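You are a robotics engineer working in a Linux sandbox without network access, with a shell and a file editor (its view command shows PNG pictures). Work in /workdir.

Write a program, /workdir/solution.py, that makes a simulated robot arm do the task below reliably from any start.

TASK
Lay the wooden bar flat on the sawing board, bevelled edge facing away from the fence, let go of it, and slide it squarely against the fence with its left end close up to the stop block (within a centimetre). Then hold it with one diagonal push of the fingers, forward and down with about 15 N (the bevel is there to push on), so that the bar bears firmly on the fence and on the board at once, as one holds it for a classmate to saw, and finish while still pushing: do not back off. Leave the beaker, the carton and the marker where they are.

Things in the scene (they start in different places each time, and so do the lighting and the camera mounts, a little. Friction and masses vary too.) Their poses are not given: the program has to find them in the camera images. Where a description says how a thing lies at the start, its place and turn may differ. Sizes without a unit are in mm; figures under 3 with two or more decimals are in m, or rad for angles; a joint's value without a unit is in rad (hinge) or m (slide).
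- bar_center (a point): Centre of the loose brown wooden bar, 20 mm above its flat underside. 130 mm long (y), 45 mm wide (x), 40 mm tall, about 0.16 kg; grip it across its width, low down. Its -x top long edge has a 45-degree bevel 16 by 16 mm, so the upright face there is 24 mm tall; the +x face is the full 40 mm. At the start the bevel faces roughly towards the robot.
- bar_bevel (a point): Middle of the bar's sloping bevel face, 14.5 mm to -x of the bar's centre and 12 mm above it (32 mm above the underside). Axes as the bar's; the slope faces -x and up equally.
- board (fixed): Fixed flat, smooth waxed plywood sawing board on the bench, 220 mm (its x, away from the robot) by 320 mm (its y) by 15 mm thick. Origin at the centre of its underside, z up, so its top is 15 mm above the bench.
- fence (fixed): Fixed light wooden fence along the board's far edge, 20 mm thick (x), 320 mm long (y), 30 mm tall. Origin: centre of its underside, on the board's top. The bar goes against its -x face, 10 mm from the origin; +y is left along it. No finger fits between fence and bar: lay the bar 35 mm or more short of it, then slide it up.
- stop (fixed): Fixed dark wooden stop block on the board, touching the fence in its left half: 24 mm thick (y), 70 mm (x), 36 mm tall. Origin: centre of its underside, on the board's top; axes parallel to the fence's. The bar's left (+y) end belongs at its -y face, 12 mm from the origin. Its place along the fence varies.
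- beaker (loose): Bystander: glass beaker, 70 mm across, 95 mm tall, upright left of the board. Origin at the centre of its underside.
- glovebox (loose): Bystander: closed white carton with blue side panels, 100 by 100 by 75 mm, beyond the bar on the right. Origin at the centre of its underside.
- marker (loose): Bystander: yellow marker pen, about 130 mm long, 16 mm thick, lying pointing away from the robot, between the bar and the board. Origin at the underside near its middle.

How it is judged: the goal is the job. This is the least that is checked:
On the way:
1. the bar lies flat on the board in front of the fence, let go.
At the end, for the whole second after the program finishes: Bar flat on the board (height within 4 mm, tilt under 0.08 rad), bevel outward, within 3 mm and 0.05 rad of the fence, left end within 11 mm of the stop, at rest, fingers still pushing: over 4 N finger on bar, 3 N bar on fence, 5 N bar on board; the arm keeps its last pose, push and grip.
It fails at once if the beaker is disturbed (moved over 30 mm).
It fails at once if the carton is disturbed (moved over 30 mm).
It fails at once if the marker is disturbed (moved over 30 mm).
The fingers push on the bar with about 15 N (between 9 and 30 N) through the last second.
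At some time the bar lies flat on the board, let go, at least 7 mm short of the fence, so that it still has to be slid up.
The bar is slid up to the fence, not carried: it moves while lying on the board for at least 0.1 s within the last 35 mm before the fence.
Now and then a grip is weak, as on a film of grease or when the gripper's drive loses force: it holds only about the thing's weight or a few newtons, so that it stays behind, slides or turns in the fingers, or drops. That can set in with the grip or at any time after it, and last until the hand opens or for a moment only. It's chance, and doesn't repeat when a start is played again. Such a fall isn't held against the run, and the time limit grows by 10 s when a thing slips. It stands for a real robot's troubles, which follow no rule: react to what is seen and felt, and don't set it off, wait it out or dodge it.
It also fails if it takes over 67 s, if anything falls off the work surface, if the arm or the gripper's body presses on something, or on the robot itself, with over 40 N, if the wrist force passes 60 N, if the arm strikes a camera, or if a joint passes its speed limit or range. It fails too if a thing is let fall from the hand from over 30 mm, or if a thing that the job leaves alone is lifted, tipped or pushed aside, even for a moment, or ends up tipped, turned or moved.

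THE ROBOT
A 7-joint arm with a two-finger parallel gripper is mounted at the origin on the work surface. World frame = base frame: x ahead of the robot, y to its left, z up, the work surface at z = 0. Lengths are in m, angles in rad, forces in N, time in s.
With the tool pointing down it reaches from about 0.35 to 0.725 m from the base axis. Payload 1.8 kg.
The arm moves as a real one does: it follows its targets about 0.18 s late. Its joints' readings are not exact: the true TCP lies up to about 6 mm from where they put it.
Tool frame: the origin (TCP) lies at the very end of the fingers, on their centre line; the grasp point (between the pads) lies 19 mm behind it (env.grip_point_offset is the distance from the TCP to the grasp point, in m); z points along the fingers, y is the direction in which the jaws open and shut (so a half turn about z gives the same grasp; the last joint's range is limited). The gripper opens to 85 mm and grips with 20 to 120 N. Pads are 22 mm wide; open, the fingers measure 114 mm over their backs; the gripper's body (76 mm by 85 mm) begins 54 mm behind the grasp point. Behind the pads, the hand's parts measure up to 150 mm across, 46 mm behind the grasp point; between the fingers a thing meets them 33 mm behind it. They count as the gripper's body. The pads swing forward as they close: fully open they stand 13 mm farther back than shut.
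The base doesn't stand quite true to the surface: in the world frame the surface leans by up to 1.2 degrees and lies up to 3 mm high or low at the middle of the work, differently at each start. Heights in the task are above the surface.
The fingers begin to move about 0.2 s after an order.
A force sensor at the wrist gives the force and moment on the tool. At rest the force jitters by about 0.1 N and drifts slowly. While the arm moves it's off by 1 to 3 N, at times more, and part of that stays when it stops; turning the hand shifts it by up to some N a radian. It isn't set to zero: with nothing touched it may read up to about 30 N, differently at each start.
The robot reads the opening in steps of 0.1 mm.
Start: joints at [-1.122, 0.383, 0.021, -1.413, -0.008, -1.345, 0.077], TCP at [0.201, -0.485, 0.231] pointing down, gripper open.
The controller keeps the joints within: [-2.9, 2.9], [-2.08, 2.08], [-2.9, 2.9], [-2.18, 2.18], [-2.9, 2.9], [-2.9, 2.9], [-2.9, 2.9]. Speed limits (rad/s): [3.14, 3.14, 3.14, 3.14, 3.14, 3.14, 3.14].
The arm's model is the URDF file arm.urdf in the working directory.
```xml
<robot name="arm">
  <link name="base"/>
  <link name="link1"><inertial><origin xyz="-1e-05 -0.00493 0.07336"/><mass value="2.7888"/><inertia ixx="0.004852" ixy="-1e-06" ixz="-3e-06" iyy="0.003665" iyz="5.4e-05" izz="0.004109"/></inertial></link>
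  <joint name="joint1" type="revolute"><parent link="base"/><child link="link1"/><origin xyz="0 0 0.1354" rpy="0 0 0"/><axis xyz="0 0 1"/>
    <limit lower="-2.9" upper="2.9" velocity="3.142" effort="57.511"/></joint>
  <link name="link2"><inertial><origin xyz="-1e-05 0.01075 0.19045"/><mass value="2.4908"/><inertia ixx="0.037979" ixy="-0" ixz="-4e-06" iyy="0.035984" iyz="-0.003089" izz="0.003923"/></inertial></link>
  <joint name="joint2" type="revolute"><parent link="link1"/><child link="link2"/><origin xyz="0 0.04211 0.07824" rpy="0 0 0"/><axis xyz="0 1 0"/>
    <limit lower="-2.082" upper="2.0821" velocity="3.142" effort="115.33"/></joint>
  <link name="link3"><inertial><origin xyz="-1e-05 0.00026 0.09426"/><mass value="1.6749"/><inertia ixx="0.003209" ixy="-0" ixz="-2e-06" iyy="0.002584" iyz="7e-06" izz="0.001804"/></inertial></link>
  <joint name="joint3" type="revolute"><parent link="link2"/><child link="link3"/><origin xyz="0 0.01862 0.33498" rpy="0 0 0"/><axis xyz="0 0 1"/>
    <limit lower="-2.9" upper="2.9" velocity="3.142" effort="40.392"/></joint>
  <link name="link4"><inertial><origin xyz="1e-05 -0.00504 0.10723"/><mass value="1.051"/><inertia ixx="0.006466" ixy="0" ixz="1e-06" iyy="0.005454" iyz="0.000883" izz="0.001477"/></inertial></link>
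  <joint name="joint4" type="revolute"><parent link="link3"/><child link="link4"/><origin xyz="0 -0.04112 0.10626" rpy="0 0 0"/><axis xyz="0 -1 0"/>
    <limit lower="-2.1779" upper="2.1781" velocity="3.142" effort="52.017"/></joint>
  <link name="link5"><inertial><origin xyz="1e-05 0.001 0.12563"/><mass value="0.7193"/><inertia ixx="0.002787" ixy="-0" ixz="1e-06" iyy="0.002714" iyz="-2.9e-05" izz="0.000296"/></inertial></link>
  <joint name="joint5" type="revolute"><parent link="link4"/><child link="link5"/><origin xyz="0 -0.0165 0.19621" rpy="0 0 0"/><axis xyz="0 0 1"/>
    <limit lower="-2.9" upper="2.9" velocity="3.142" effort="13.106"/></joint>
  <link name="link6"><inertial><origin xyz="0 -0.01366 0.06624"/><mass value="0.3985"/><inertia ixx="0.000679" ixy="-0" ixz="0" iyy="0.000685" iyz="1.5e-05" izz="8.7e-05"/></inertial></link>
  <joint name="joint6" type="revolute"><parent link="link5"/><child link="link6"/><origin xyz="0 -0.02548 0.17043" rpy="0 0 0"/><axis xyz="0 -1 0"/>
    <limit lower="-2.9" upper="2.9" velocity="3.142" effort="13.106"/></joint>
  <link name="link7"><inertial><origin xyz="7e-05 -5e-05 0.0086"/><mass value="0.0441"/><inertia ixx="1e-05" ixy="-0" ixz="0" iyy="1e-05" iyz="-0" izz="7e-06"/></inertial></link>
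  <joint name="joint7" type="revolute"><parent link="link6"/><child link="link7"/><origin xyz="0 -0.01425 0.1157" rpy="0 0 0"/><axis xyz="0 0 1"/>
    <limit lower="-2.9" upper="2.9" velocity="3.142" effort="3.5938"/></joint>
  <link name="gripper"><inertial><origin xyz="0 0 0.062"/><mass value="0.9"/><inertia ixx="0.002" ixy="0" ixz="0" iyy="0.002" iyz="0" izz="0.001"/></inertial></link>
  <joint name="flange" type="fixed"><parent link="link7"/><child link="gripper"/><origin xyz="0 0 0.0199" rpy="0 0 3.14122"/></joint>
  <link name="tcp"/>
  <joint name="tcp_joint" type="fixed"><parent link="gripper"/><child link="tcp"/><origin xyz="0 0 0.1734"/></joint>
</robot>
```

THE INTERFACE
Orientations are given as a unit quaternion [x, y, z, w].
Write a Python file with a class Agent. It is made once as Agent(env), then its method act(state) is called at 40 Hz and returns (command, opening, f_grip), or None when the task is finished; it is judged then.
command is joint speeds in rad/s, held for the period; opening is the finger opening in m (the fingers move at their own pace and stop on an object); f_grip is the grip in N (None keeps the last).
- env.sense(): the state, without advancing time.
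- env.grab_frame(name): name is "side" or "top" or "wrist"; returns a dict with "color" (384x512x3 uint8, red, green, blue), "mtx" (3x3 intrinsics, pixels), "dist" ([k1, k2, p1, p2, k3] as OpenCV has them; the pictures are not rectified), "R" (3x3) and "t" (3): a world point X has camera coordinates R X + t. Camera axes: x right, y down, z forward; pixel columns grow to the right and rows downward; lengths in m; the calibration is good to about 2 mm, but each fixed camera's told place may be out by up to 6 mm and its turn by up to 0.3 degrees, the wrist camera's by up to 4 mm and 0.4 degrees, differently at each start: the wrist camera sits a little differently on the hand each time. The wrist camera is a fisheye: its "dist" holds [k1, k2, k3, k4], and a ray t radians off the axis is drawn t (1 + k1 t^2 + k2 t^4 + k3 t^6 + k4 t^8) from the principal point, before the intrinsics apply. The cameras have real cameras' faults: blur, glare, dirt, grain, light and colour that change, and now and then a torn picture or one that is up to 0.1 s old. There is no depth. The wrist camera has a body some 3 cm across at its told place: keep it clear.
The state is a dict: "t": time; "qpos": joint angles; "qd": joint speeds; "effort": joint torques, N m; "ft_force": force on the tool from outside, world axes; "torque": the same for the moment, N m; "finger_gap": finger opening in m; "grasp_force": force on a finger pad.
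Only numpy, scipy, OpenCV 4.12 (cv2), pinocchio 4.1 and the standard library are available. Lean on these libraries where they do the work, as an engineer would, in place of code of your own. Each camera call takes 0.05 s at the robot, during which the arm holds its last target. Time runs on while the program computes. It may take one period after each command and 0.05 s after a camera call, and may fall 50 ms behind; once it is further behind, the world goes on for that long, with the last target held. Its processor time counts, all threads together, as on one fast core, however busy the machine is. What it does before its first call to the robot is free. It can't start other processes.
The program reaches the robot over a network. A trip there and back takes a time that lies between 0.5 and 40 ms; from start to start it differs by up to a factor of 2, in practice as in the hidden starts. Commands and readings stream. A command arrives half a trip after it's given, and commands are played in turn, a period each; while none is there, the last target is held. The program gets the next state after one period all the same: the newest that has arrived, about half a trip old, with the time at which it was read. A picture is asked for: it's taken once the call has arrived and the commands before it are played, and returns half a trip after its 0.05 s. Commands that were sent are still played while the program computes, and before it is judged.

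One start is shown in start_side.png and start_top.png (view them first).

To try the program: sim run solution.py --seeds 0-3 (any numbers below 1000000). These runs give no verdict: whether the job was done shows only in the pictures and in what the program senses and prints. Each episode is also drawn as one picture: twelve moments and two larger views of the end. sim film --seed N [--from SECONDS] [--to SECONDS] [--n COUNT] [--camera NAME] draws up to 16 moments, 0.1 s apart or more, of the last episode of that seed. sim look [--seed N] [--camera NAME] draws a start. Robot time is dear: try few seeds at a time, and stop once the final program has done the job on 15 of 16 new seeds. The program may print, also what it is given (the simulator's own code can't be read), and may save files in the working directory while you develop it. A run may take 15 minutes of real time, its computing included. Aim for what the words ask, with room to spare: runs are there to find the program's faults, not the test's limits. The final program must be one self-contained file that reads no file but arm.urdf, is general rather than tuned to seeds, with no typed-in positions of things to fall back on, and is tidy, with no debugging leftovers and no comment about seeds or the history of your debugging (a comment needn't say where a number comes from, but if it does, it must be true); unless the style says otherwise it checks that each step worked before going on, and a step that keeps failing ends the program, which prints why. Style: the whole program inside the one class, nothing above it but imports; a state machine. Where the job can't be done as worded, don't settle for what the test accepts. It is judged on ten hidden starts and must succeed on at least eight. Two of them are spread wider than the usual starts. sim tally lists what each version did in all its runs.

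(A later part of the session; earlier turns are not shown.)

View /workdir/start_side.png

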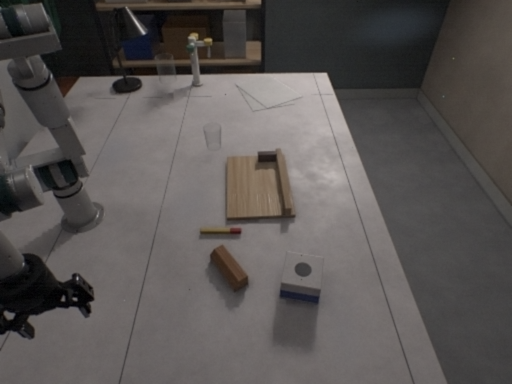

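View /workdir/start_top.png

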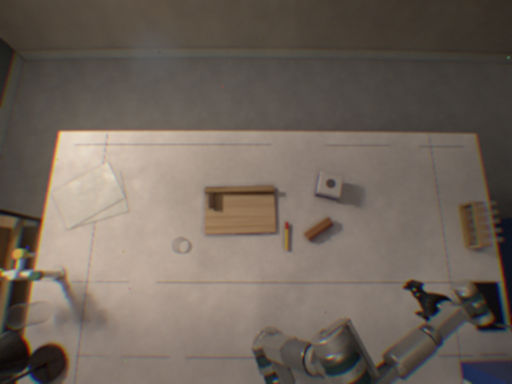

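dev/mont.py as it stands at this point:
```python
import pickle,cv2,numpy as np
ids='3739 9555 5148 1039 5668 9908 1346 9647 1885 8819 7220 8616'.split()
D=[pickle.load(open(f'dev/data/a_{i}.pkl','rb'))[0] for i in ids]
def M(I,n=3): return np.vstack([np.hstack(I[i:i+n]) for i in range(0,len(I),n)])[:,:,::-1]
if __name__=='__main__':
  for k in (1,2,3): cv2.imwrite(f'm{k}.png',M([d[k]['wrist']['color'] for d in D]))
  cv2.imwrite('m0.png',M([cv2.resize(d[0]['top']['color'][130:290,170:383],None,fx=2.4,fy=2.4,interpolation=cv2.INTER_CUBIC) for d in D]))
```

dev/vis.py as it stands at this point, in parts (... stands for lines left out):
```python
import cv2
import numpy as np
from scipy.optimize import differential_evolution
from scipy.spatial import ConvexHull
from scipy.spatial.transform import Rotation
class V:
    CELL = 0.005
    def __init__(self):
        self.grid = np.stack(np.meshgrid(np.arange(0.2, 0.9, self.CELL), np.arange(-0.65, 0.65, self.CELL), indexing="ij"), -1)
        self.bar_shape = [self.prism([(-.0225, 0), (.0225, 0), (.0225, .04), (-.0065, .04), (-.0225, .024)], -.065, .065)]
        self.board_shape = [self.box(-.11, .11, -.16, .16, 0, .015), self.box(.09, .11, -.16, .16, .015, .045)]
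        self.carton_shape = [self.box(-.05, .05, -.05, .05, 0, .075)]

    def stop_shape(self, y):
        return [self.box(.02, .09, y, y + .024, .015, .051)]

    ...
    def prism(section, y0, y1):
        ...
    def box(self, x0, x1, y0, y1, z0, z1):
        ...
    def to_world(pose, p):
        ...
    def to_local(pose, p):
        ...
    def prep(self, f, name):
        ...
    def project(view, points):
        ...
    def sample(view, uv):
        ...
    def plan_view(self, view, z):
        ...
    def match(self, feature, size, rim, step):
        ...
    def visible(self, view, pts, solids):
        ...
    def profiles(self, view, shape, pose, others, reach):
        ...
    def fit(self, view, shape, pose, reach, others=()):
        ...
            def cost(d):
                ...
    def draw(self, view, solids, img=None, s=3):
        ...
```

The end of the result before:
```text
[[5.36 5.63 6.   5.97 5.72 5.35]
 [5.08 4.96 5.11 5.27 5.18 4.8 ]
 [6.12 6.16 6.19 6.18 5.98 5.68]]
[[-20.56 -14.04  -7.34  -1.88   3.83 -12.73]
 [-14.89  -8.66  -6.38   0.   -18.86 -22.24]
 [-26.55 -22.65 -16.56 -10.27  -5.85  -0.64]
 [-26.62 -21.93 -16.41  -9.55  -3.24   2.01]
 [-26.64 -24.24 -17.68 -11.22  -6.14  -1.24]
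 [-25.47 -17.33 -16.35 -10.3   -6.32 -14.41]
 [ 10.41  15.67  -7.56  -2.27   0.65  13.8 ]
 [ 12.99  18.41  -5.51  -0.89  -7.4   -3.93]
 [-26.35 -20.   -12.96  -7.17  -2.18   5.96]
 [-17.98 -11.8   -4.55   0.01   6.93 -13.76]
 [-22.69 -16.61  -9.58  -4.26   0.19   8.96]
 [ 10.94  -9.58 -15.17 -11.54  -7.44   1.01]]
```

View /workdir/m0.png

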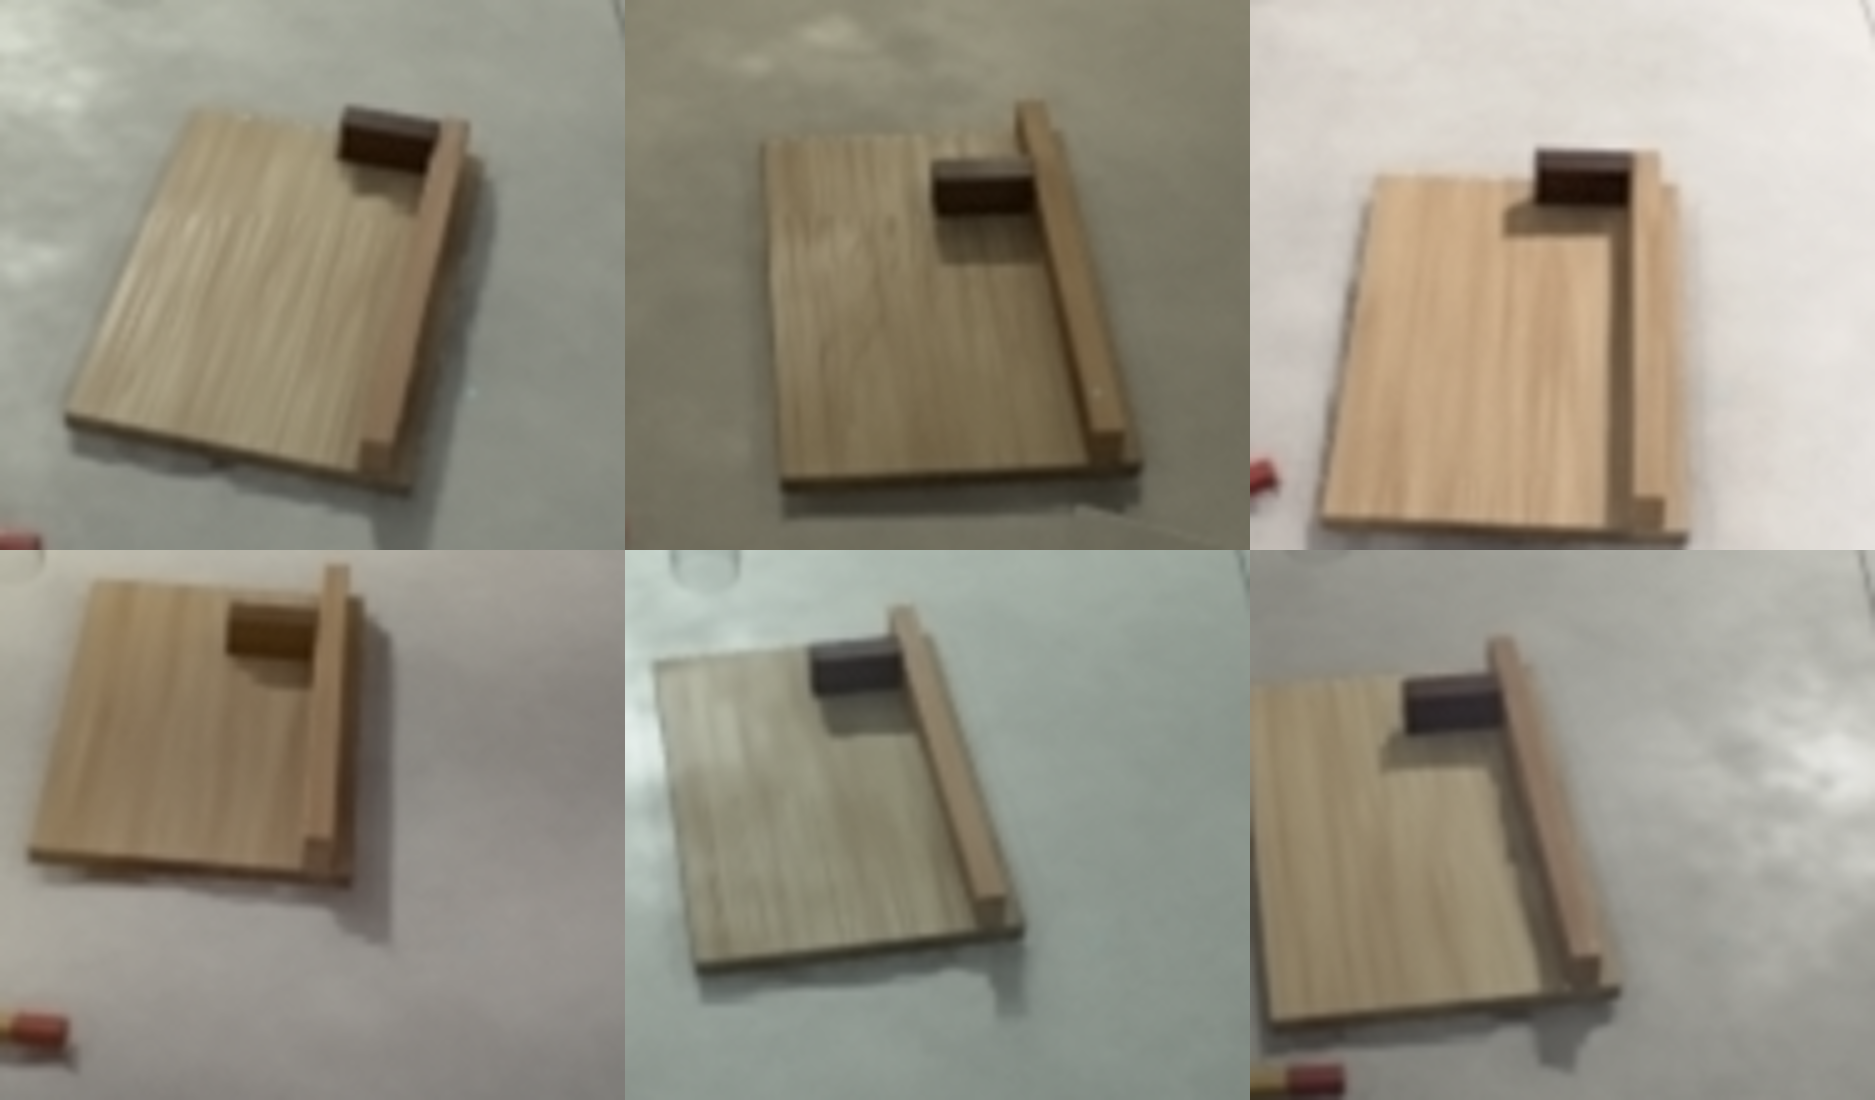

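```bash
cd /workdir; sed -i 's/self.box(.09, .11, -.16, .16, .015, .045)/self.box(.075, .095, -.16, .16, .015, .045)/; s/self.box(.02, .09, y/self.box(.005, .075, y/' dev/vis.py
cat >> dev/vis.py <<'E'

    def stop_scores(self, view, board, ys):
        shape = self.stop_shape(0)
        local, along, _ = shape[0]
        face = np.array([(x, y, z) for x in np.linspace(.012, .068, 8) for y, z in [(.004,.051),(.012,.051),(.02,.051),(0,.042),(0,.033),(0,.024)]])
        dark, edge = [], []
        for y in ys:
            pose = np.r_[self.to_world(board, [0, y, 0]), board[3]]
            solids = [(pose, shape), (board, self.board_shape)]
            p = self.to_world(pose, face); ok = self.visible(view, p, solids)
            if ok.sum() < 5: dark.append(np.nan); edge.append(np.nan); continue
            dark.append(-np.log(self.sample(view, self.project(view, p[ok])[None]).mean() + 8))
            try:
                _, _, half, s, w = self.profiles(view, shape, pose, solids[1:], np.zeros(4)); edge.append(s[:, 2 * half].mean())
            except Exception: edge.append(np.nan)
        return np.array(dark), np.array(edge)
E
cat > dev/t4.py <<'E'
import sys; sys.path.insert(0,'dev')
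from mont import *; from vis import *; import time
np.set_printoptions(precision=1,suppress=True,linewidth=200)
v=V(); A=[];B=[];F=[]
v.CH=float(sys.argv[1])
pp=lambda p: np.r_[p[:3]*1000,np.degrees(p[3])]
ys=np.arange(0,.15,.003)
for k,d in enumerate(D):
    t0=time.process_time()
    vs=[v.prep(d[0][n],n) for n in ('top','side')]
    P=[v.plan_view(x,.02) for x in vs]
    warm=sum(p[0]-p[2] for p in P)/2; red=sum(p[0]-p[1] for p in P)/2
    sb,board=v.match(warm,(.22,.32),.03,.08); sr,bar=v.match(red,(.045,.13),.025,.13)
    print(k)
    for x in vs+[v.prep(d[2]['wrist'],'wrist')]:
        p,s,c=v.fit(x,v.board_shape,board,[.02,.02,.003 if x['name']!='wrist' else .01,.08])
        dk,e=v.stop_scores(x,p,ys); y=ys[np.nanargmax(dk+3*e)]
        print('   board',x['name'],pp(p),'%.2f %.2f'%(s,c), 1000*ys[np.nanargmax(dk)],1000*ys[np.nanargmax(e)],y*1000); A.append(v.draw(x,[(p,v.board_shape+v.stop_shape(y))]))
    lum=sum(v.plan_view(x,.075).mean(0) for x in vs)/2
    cool=-warm
    pts=np.dstack([v.grid,np.zeros(v.grid.shape[:2])]).reshape(-1,3)
    off=((abs(v.to_local(board,pts)[:,:2])<[.13,.19]).all(1)|(abs(v.to_local(bar,pts)[:,:2])<[.035,.08]).all(1)).reshape(warm.shape)
    w2=np.where(off,np.median(warm),warm).astype(np.float32)
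    w3=sum(p[0]+p[1]-2*p[2] for p in [v.plan_view(x,.008) for x in vs])/4
    sm,mk=v.match(np.where(off,np.median(w3),w3).astype(np.float32),(.13,.016),.02,.13)
    blue=np.clip(sum(np.clip(p[2]-p[0]-np.median(p[2]-p[0]),0,1) for p in [v.plan_view(x,.035) for x in vs]),0,1)
    sc,ct=v.match(blue,(.12,.12),.03,4)
    s2,c2=v.match(-lum,(.035,.035),.025,4)
    res=[v.fit(vs[1],v.carton_shape,np.r_[ct[:3],a],[.04,.04,.002,.25]) for a in (0,.4,.8,1.2)]
    cp,s,c=max(res,key=lambda r:r[1])
    print('   marker %.2f'%sm,pp(mk),'carton %.2f'%sc,pp(ct),'%.2f'%s2,pp(c2),pp(cp),'%.2f %.2f'%(s,c),'rel bar',v.to_local(bar,cp[:3])*1000)
    B.append(v.draw(vs[1],[(cp,v.carton_shape),(mk,[v.box(-.065,.065,-.008,.008,0,.016)])]))
cv2.imwrite('m1.png',cv2.resize(M(A,6),None,fx=.8,fy=.8,interpolation=cv2.INTER_AREA)); cv2.imwrite('m2.png',M(B,4))
E
OMP_NUM_THREADS=1 python dev/t4.py 6
```

View /workdir/m1.png

View /workdir/m2.png

```text
0
   board top [626.8  56.2   3.3 -14.2] 0.51 0.20 120.0 123.0 123.0
   board side [620.1  57.2   0.6 -13.6] 0.54 0.16 111.0 126.0 123.0
   board wrist [618.   51.4  -1.9 -13.9] 0.56 0.19 132.0 135.0 132.0
Traceback (most recent call last):
  File "/workdir/dev/t4.py", line 29, in <module>
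    res=[v.fit(vs[1],v.carton_shape,np.r_[ct[:3],a],[.04,.04,.002,.25]) for a in (0,.4,.8,1.2)]
         ~~~~~^^^^^^^^^^^^^^^^^^^^^^^^^^^^^^^^^^^^^^^^^^^^^^^^^^^^^^^^^
  File "/workdir/dev/vis.py", line 117, in fit
    local, jac, half, strength, weight = self.profiles(view, shape, pose, list(others), span)
                                         ~~~~~~~~~~~~~^^^^^^^^^^^^^^^^^^^^^^^^^^^^^^^^^^^^^^^
  File "/workdir/dev/vis.py", line 98, in profiles
    uv = self.project(view, self.to_world(pose, local))
  File "/workdir/dev/vis.py", line 53, in project
    return uv.reshape(*points.shape[:-1], 2)
           ^^^^^^^^^^
AttributeError: 'NoneType' object has no attribute 'reshape'
```

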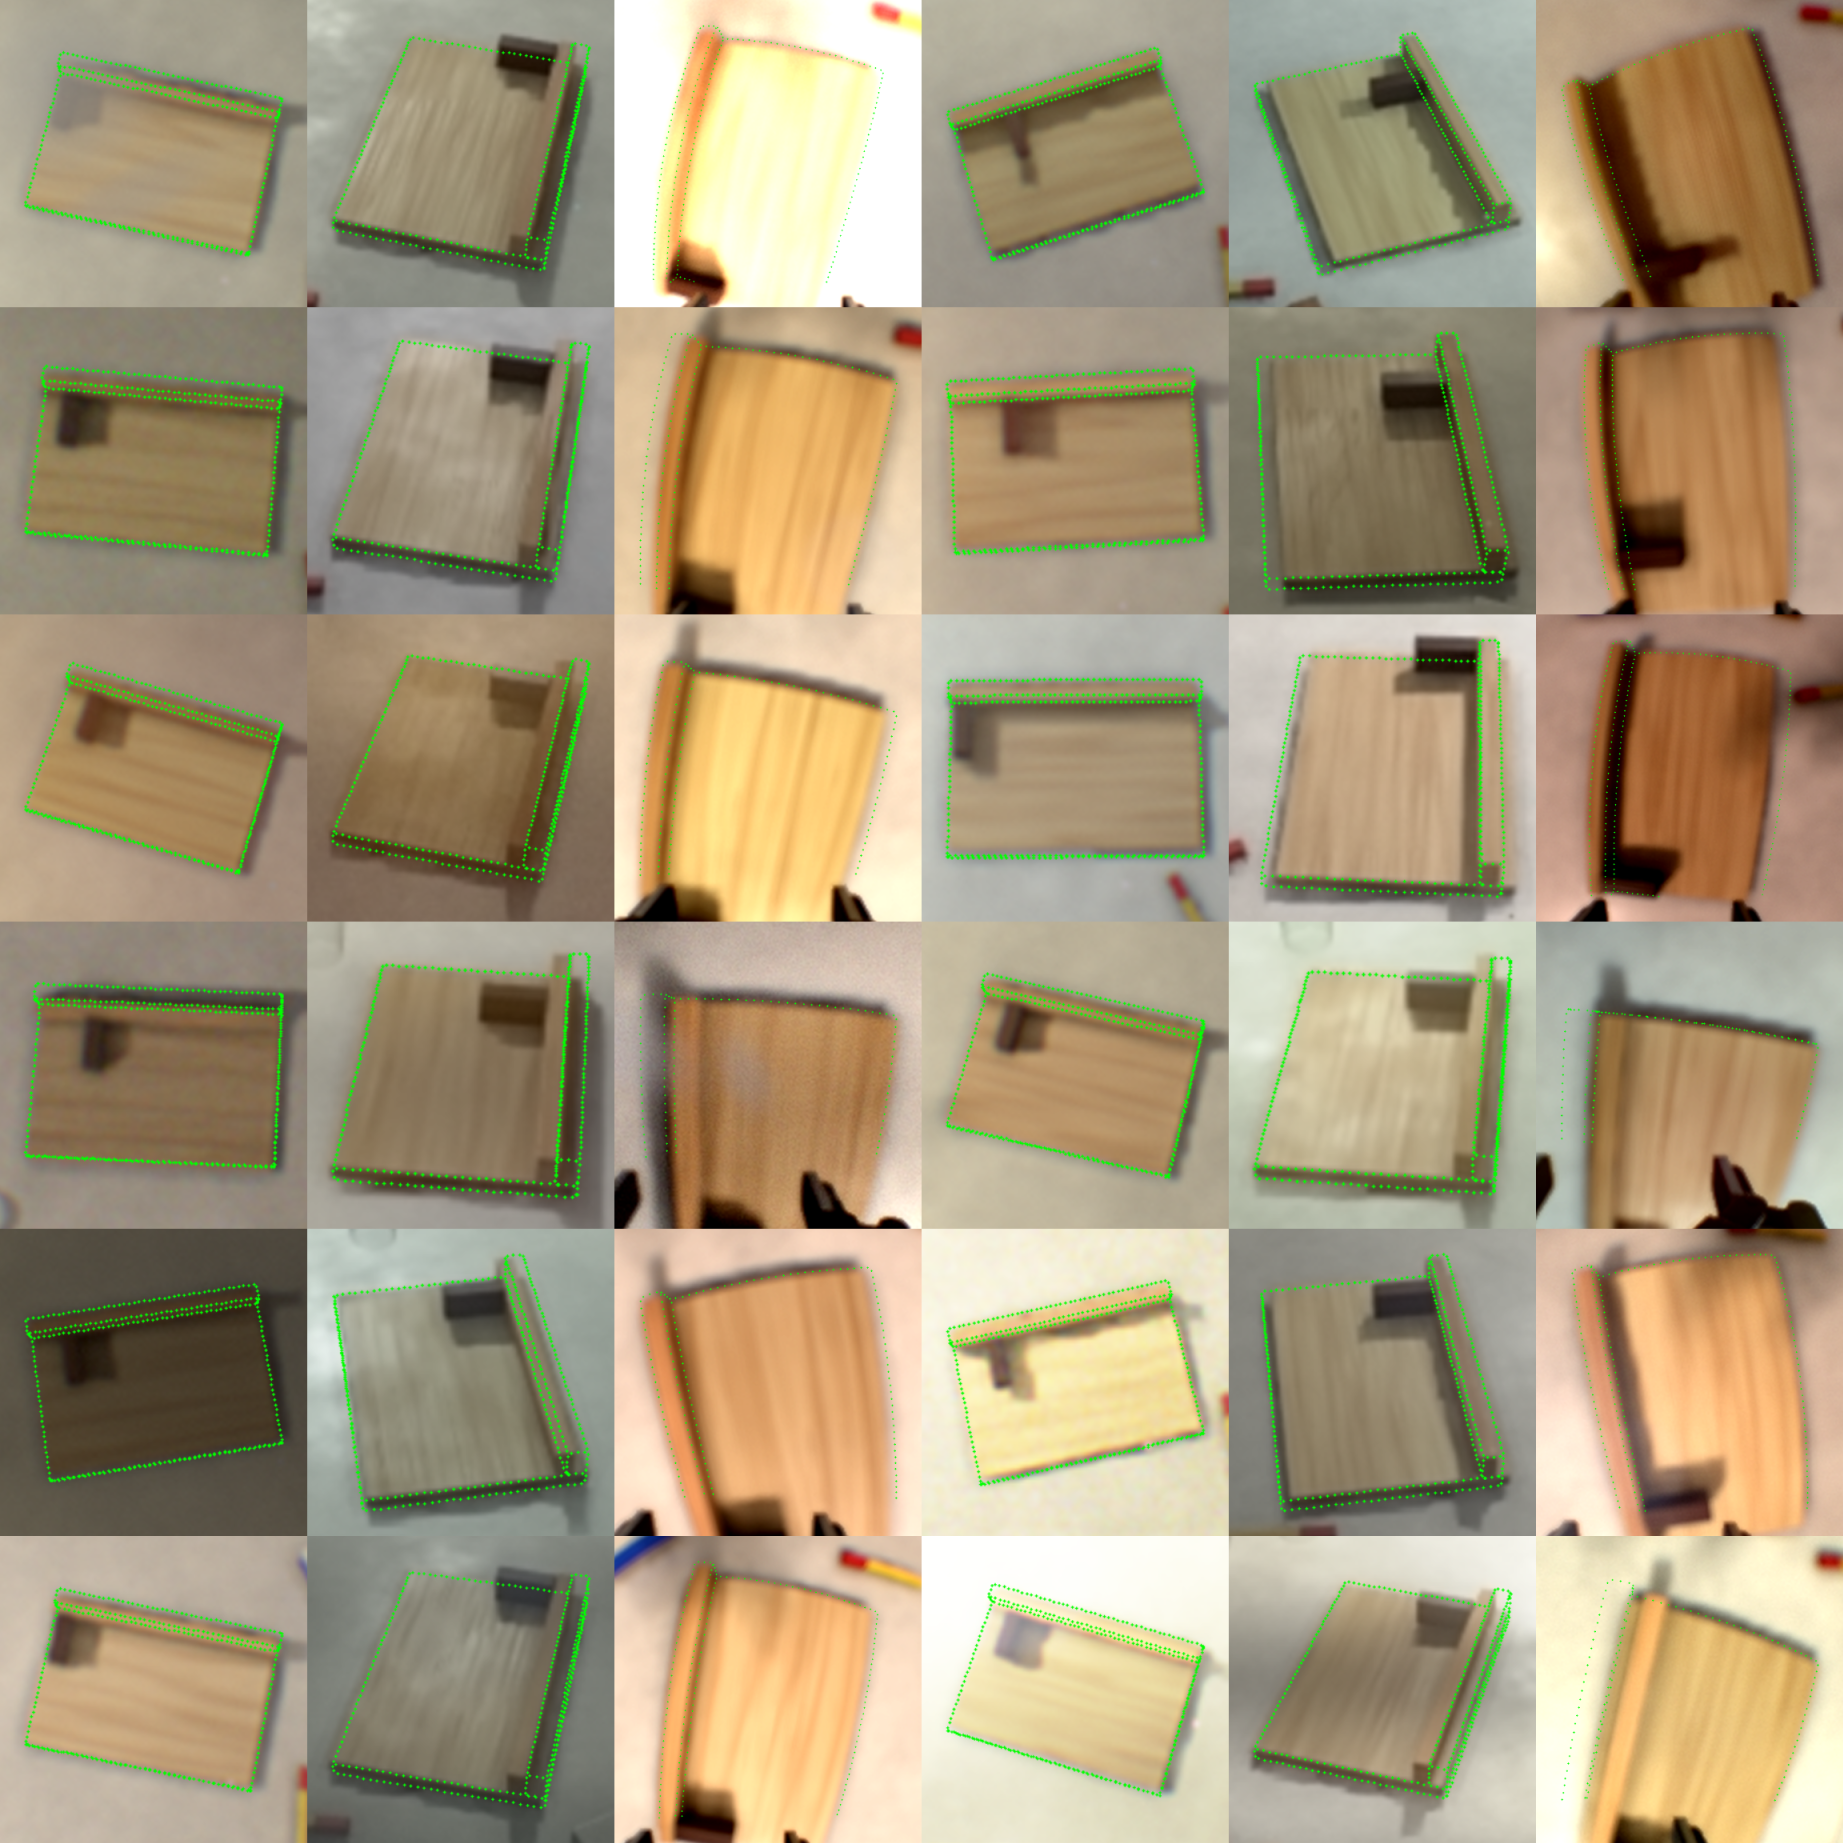

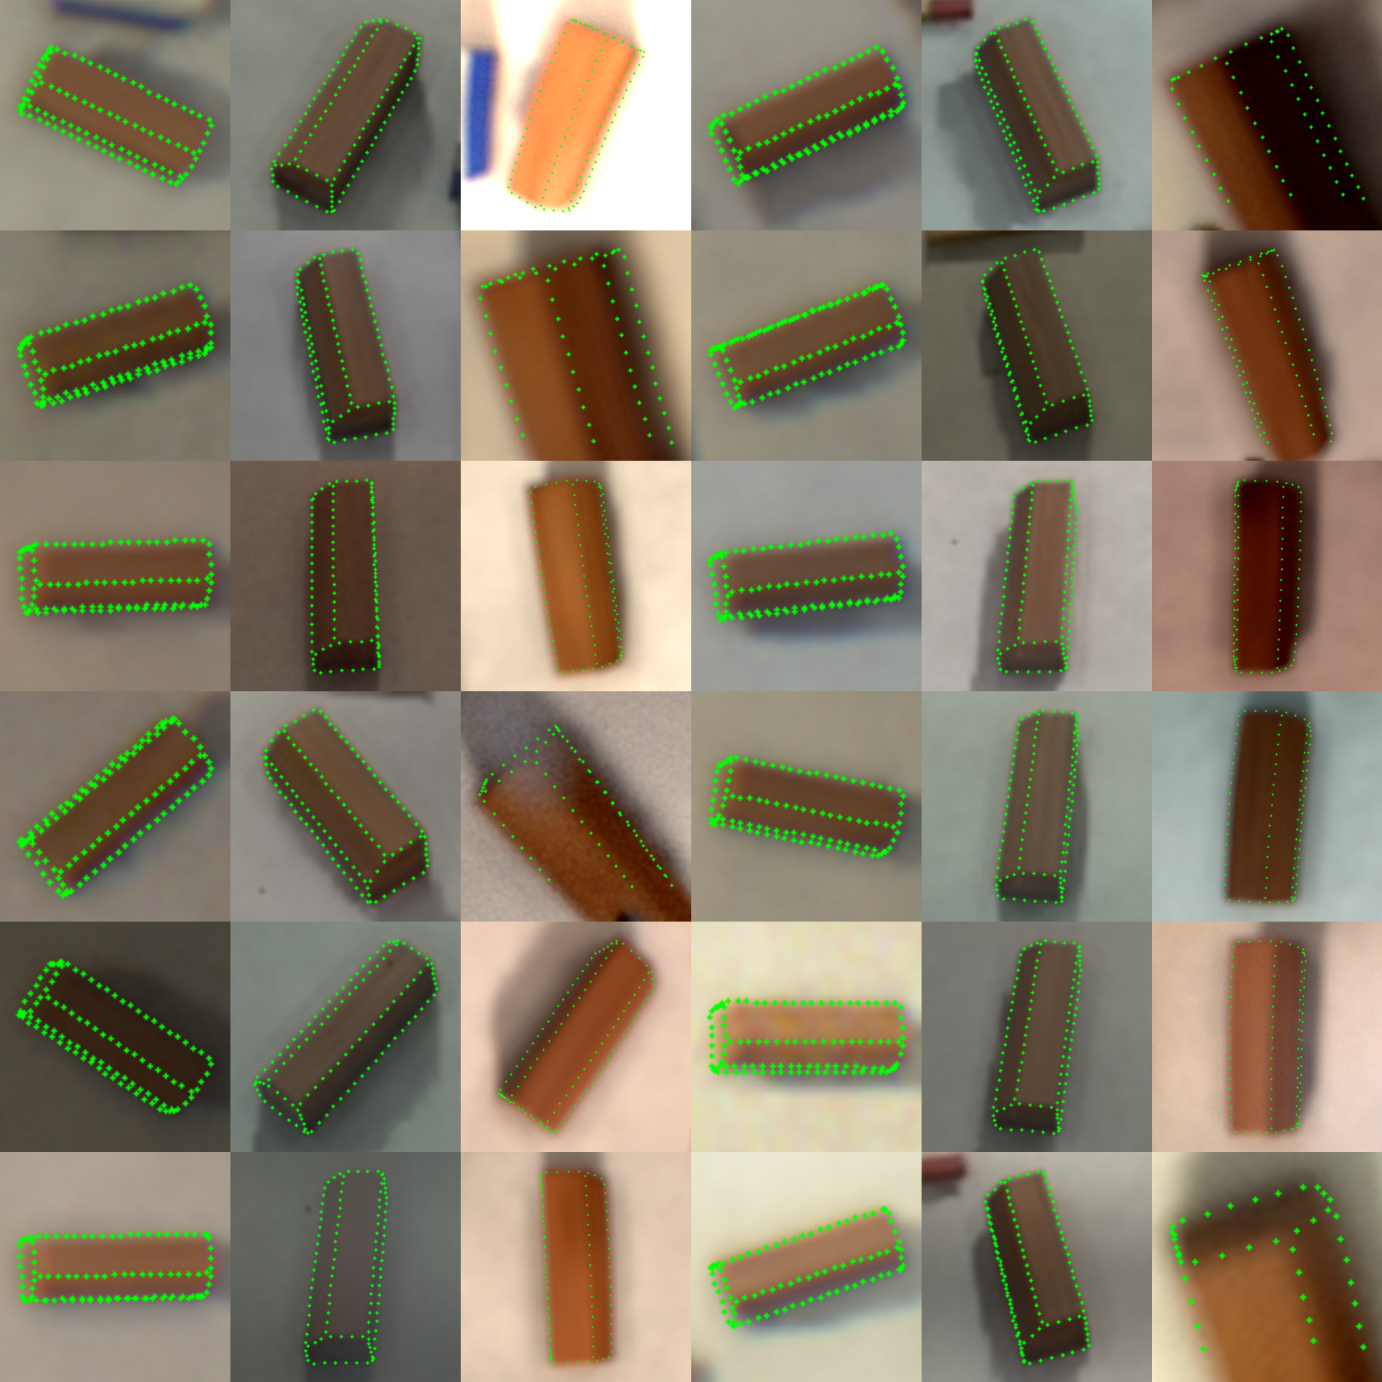

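```bash
cd /workdir; sed -i 's/np.arange(0.2, 0.9, self.CELL), np.arange(-0.65, 0.65/np.arange(0.27, 0.86, self.CELL), np.arange(-0.55, 0.55/' dev/vis.py; OMP_NUM_THREADS=1 python dev/t4.py 6
```

```text
0
   board top [626.8  56.2   3.3 -14.2] 0.51 0.20 120.0 123.0 123.0
   board side [620.1  57.2   0.6 -13.6] 0.54 0.16 111.0 126.0 123.0
   board wrist [618.   51.4  -1.9 -13.9] 0.56 0.19 132.0 135.0 132.0
   marker 0.33 [ 415.  -170.     0.    -8.1] carton 0.11 [ 685. -375.    0.  -90.] 0.56 [685. 120.   0. -90.] [ 704.  -329.7   -2.    77.8] 0.35 0.16 rel bar [114.4  50.1  -2. ]
1
   board top [612.7  87.9  -0.7  15.5] 0.63 0.20 66.0 60.0 60.0
   board side [617.7  75.   -3.5  14.9] 0.56 0.19 57.0 60.0 60.0
   board wrist [611.3  81.9  -1.6  16.1] 0.70 0.18 54.0 48.0 48.0
   marker 0.22 [ 425.  -130.     0.     6.8] carton 0.08 [ 725. -370.    0.  -90.] 0.50 [655.  95.   0. -90.] [ 733.9 -320.8   -1.1   24. ] 0.38 0.16 rel bar [ 148.4 -151.5   -1.1]
2
   board top [620.5  97.4  -0.1 -12. ] 0.64 0.22 102.00000000000001 102.00000000000001 102.00000000000001
   board side [619.6 101.1  -0.4 -10. ] 0.50 0.13 84.0 105.0 81.0
   board wrist [609.1  93.4  -9.8 -10.8] 0.67 0.25 93.0 93.0 93.0
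   marker 0.31 [415.  -95.    0.   -0.6] carton 0.09 [ 705. -310.    0.  -90.] 0.51 [680. 145.   0. -90.] [ 713.6 -261.8    1.1   85.8] 0.35 0.18 rel bar [128.9 -55.4   1.1]
3
   board top [617.4  48.5   1.8   3.9] 0.62 0.23 63.0 66.0 66.0
   board side [620.   52.1  -3.    4. ] 0.53 0.19 42.0 66.0 33.0
   board wrist [616.4  45.6  -9.5   4.4] 0.72 0.24 66.0 66.0 66.0
   marker 0.31 [ 370.  -165.     0.     6.8] carton 0.09 [ 695. -260.    0.  -90.] 0.55 [665.  70.   0. -90.] [ 715.7 -243.7   -2.6   70.3] 0.39 0.18 rel bar [302.1 -81.3  -2.6]
4
   board top [607.6 150.3  -3.6 -12.2] 0.62 0.24 93.0 93.0 93.0
   board side [608.  150.3   2.6 -11.6] 0.55 0.15 66.0 93.0 93.0
   board wrist [606.8 143.6 -12.  -11.4] 0.68 0.27 45.0 36.00000000000001 15.0
   marker 0.37 [ 385.  -145.     0.     6.8] carton 0.05 [ 270. -195.    0.  -90.] 0.41 [ 680. -250.    0.  -90.] [ 286.4 -195.2   -2.2   22.4] 0.14 0.04 rel bar [-196.7  154.2   -2.2]
5
   board top [590.9  22.   -3.6  -6.4] 0.61 0.21 126.0 129.0 129.0
   board side [591.7  20.6   3.7  -4.9] 0.53 0.18 111.0 129.0 126.0
   board wrist [586.1  20.5 -10.9  -5.8] 0.73 0.20 111.0 144.00000000000003 108.0
   marker 0.31 [ 385.  -105.     0.    21.7] carton 0.09 [ 665. -320.    0.  -90.] 0.65 [650. 100.   0. -90.] [ 687.  -295.8   -2.3  -19.1] 0.30 0.12 rel bar [256.8  17.   -2.3]
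6
   board top [542.3 192.7  -3.6  -2.1] 0.61 0.20 66.0 63.0 63.0
   board side [546.2 204.3  -2.7  -2.8] 0.59 0.20 54.0 66.0 66.0
Traceback (most recent call last):
  File "/workdir/dev/t4.py", line 17, in <module>
    dk,e=v.stop_scores(x,p,ys); y=ys[np.nanargmax(dk+3*e)]
                                     ~~~~~~~~~~~~^^^^^^^^
ValueError: All-NaN slice encountered
```

```bash
cd /workdir; cat > dev/t4.py <<'E'
import sys; sys.path.insert(0,'dev')
from mont import *; from vis import *; import time
np.set_printoptions(precision=1,suppress=True,linewidth=200)
v=V(); A=[];B=[];F=[]
v.CH=float(sys.argv[1])
pp=lambda p: np.r_[p[:3]*1000,np.degrees(p[3])]
ys=np.arange(0,.145,.003)
for k,d in enumerate(D):
    t0=time.process_time()
    vs=[v.prep(d[0][n],n) for n in ('top','side')]
    P=[v.plan_view(x,.02) for x in vs]
    warm=sum(p[0]-p[2] for p in P)/2; red=sum(p[0]-p[1] for p in P)/2
    sb,board=v.match(warm,(.22,.32),.03,.08); sr,bar=v.match(red,(.045,.13),.025,.13)
    print(k); E=[];ps=[]
    for x in vs+[v.prep(d[2]['wrist'],'wrist')]:
        p,s,c=v.fit(x,v.board_shape,board,[.02,.02,.003 if x['name']!='wrist' else .01,.08]); ps.append(p)
        if x['name']!='wrist': E.append(v.stop_scores(x,p,ys)[1])
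        print('   board',x['name'],pp(p),'%.2f %.2f'%(s,c))
    e=sum(E); y=ys[e.argmax()]; print('   stop',[int(1000*ys[q.argmax()]) for q in E],y*1000,'%.2f %.2f %.2f'%(e.max(),e[abs(ys-y)>.012].max(),np.median(e)))
    for x,p in zip(vs+[v.prep(d[2]['wrist'],'wrist')],ps): A.append(v.draw(x,[(p,v.board_shape+v.stop_shape(y))]))
    lum=sum(v.plan_view(x,.075).mean(0) for x in vs)/2
    pts=np.dstack([v.grid,np.zeros(v.grid.shape[:2])]).reshape(-1,3)
    off=((abs(v.to_local(board,pts)[:,:2])<[.13,.19]).all(1)|(abs(v.to_local(bar,pts)[:,:2])<[.035,.08]).all(1)).reshape(warm.shape)
    w3=sum(p[0]+p[1]-2*p[2] for p in [v.plan_view(x,.008) for x in vs])/4
    sm,mk=v.match(np.where(off,np.median(w3),w3).astype(np.float32),(.13,.016),.02,.13)
    off=((abs(v.to_local(board,pts)[:,:2])<[.15,.21]).all(1)|(abs(v.to_local(bar,pts)[:,:2])<[.06,.1]).all(1)).reshape(warm.shape)
    s2,c2=v.match(-np.where(off,np.median(lum),lum).astype(np.float32),(.035,.035),.025,4)
    res=[v.fit(vs[1],v.carton_shape,np.r_[c2[:3],a],[.015,.015,.002,.3]) for a in (0,.5,1.05)]
    cp,s,c=max(res,key=lambda r:r[1])
    print('   marker %.2f'%sm,pp(mk),'carton %.2f'%s2,pp(c2),pp(cp),'%.2f %.2f'%(s,c),'rel bar',v.to_local(bar,cp[:3])*1000)
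    B.append(v.draw(vs[1],[(cp,v.carton_shape),(mk,[v.box(-.065,.065,-.008,.008,0,.016)])]))
cv2.imwrite('m1.png',cv2.resize(M(A,6),None,fx=.7,fy=.7,interpolation=cv2.INTER_AREA)); cv2.imwrite('m2.png',M(B,4))
E
rm m1.png m2.png; OMP_NUM_THREADS=1 python dev/t4.py 6
```

View /workdir/m1.png

View /workdir/m2.png

```text
0
   board top [626.8  56.2   3.3 -14.2] 0.51 0.20
   board side [620.1  57.2   0.6 -13.6] 0.54 0.16
   board wrist [618.   51.4  -1.9 -13.9] 0.56 0.19
   stop [123, 126] 126.0 0.89 0.75 0.52
   marker 0.33 [ 415.  -170.     0.    -8.1] carton 0.43 [ 705. -330.    0.  -90.] [ 703.8 -329.5   -2.3  -11.8] 0.36 0.16 rel bar [114.1  50.2  -2.3]
1
   board top [612.7  87.9  -0.7  15.5] 0.63 0.20
   board side [617.7  75.   -3.5  14.9] 0.56 0.19
   board wrist [611.3  81.9  -1.6  16.1] 0.70 0.18
   stop [60, 60] 60.0 1.12 0.86 0.56
   marker 0.22 [ 425.  -130.     0.     6.8] carton 0.37 [ 730. -315.    0.  -90.] [ 734.7 -318.6   -2.2   24.1] 0.39 0.14 rel bar [ 150.  -149.7   -2.2]
2
   board top [620.5  97.4  -0.1 -12. ] 0.64 0.22
   board side [619.6 101.1  -0.4 -10. ] 0.50 0.13
   board wrist [609.1  93.4  -9.8 -10.8] 0.67 0.25
   stop [102, 105] 105.0 1.19 1.02 0.85
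   marker 0.31 [415.  -95.    0.   -0.6] carton 0.51 [ 715. -265.    0.  -90.] [ 713.5 -260.2   -2.5   -4.1] 0.35 0.17 rel bar [129.2 -53.8  -2.5]
3
   board top [617.4  48.5   1.8   3.9] 0.62 0.23
   board side [620.   52.1  -3.    4. ] 0.53 0.19
   board wrist [616.4  45.6  -9.5   4.4] 0.72 0.24
   stop [66, 66] 66.0 1.17 0.93 0.80
   marker 0.31 [ 370.  -165.     0.     6.8] carton 0.37 [ 665. -310.    0.  -90.] [ 682.9 -290.1    2.6   13.5] 0.17 0.02 rel bar [ 254.4 -112.2    2.6]
4
   board top [607.6 150.3  -3.6 -12.2] 0.62 0.24
   board side [608.  150.3   2.6 -11.6] 0.55 0.15
   board wrist [606.8 143.6 -12.  -11.4] 0.68 0.27
   stop [93, 93] 93.0 1.08 0.89 0.76
   marker 0.37 [ 385.  -145.     0.     6.8] carton 0.41 [ 680. -250.    0.  -90.] [ 678.9 -245.4   -1.8    2.1] 0.41 0.20 rel bar [187.   57.7  -1.8]
5
   board top [590.9  22.   -3.6  -6.4] 0.61 0.21
   board side [591.7  20.6   3.7  -4.9] 0.53 0.18
   board wrist [586.1  20.5 -10.9  -5.8] 0.73 0.20
   stop [129, 129] 129.0 1.20 0.95 0.56
   marker 0.31 [ 385.  -105.     0.    21.7] carton 0.39 [ 685. -295.    0.  -90.] [ 687.  -296.3   -2.6   70.4] 0.31 0.12 rel bar [256.8  16.4  -2.6]
6
   board top [542.3 192.7  -3.6  -2.1] 0.61 0.20
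   board side [546.2 204.3  -2.7  -2.8] 0.59 0.20
   board wrist [540.8 188.1  -2.7  -2.2] 0.55 0.20
   stop [63, 66] 66.0 1.30 1.10 0.84
   marker 0.35 [ 410.  -110.     0.    -0.6] carton 0.42 [ 735. -280.    0.  -90.] [ 736.7 -275.9   -2.5   16. ] 0.36 0.13 rel bar [ 223.7 -204.8   -2.5]
7
   board top [542.9 221.4   0.4  -7.4] 0.63 0.27
   board side [537.9 225.8   2.9  -6.7] 0.52 0.15
   board wrist [544.1 217.5  -2.8  -6.8] 0.59 0.24
   stop [90, 96] 93.0 1.19 0.96 0.76
   marker 0.33 [ 430.  -130.     0.    21.7] carton 0.41 [ 725. -295.    0.  -90.] [ 725.7 -294.2   -2.6   77.6] 0.34 0.16 rel bar [204.3  95.4  -2.6]
8
   board top [557.8 124.9  -3.6  10.5] 0.62 0.24
   board side [554.8 124.2  -3.1  10.4] 0.52 0.21
   board wrist [555.3 121.9  -7.9  10.5] 0.65 0.29
   stop [90, 90] 90.0 1.13 0.88 0.78
   marker 0.33 [ 350.  -130.     0.    -8.1] carton 0.38 [ 735. -270.    0.  -90.] [ 732.9 -269.6   -2.4   74. ] 0.34 0.16 rel bar [269.7 257.3  -2.4]
9
   board top [549.2  69.    3.8  10.3] 0.64 0.18
   board side [539.4  71.8  -3.   10.1] 0.48 0.14
   board wrist [540.5  62.8  -0.3  10.2] 0.51 0.22
   stop [87, 87] 87.00000000000001 1.16 0.89 0.63
   marker 0.32 [ 445.  -155.     0.     6.8] carton 0.30 [ 725. -325.    0.  -90.] [ 706.6 -305.1    2.6   80.2] 0.21 0.06 rel bar [191.3  32.    2.6]
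10
   board top [552.9  60.7  -2.  -10.1] 0.61 0.25
   board side [552.3  71.6   3.8  -9.7] 0.41 0.10
   board wrist [553.1  60.9  -4.6  -9.3] 0.64 0.30
   stop [126, 126] 126.0 1.05 0.75 0.44
   marker 0.22 [ 385.  -150.     0.    -0.6] carton 0.37 [ 725. -205.    0.  -90.] [ 727.5 -201.7   -2.3   28.2] 0.36 0.11 rel bar [285.9 151.4  -2.3]
11
   board top [490.  147.9  -3.1 -13.1] 0.56 0.24
   board side [496.7 148.8   2.6 -13.3] 0.51 0.17
   board wrist [491.  146.4 -11.8 -13.5] 0.50 0.18
   stop [102, 99] 99.0 0.94 0.72 0.63
   marker 0.23 [ 270.  -120.     0.    -0.6] carton 0.36 [ 440. -315.    0.  -90.] [ 450.4 -305.1   -2.2   20.1] 0.15 0.05 rel bar [   5.1 -109.8   -2.2]
```

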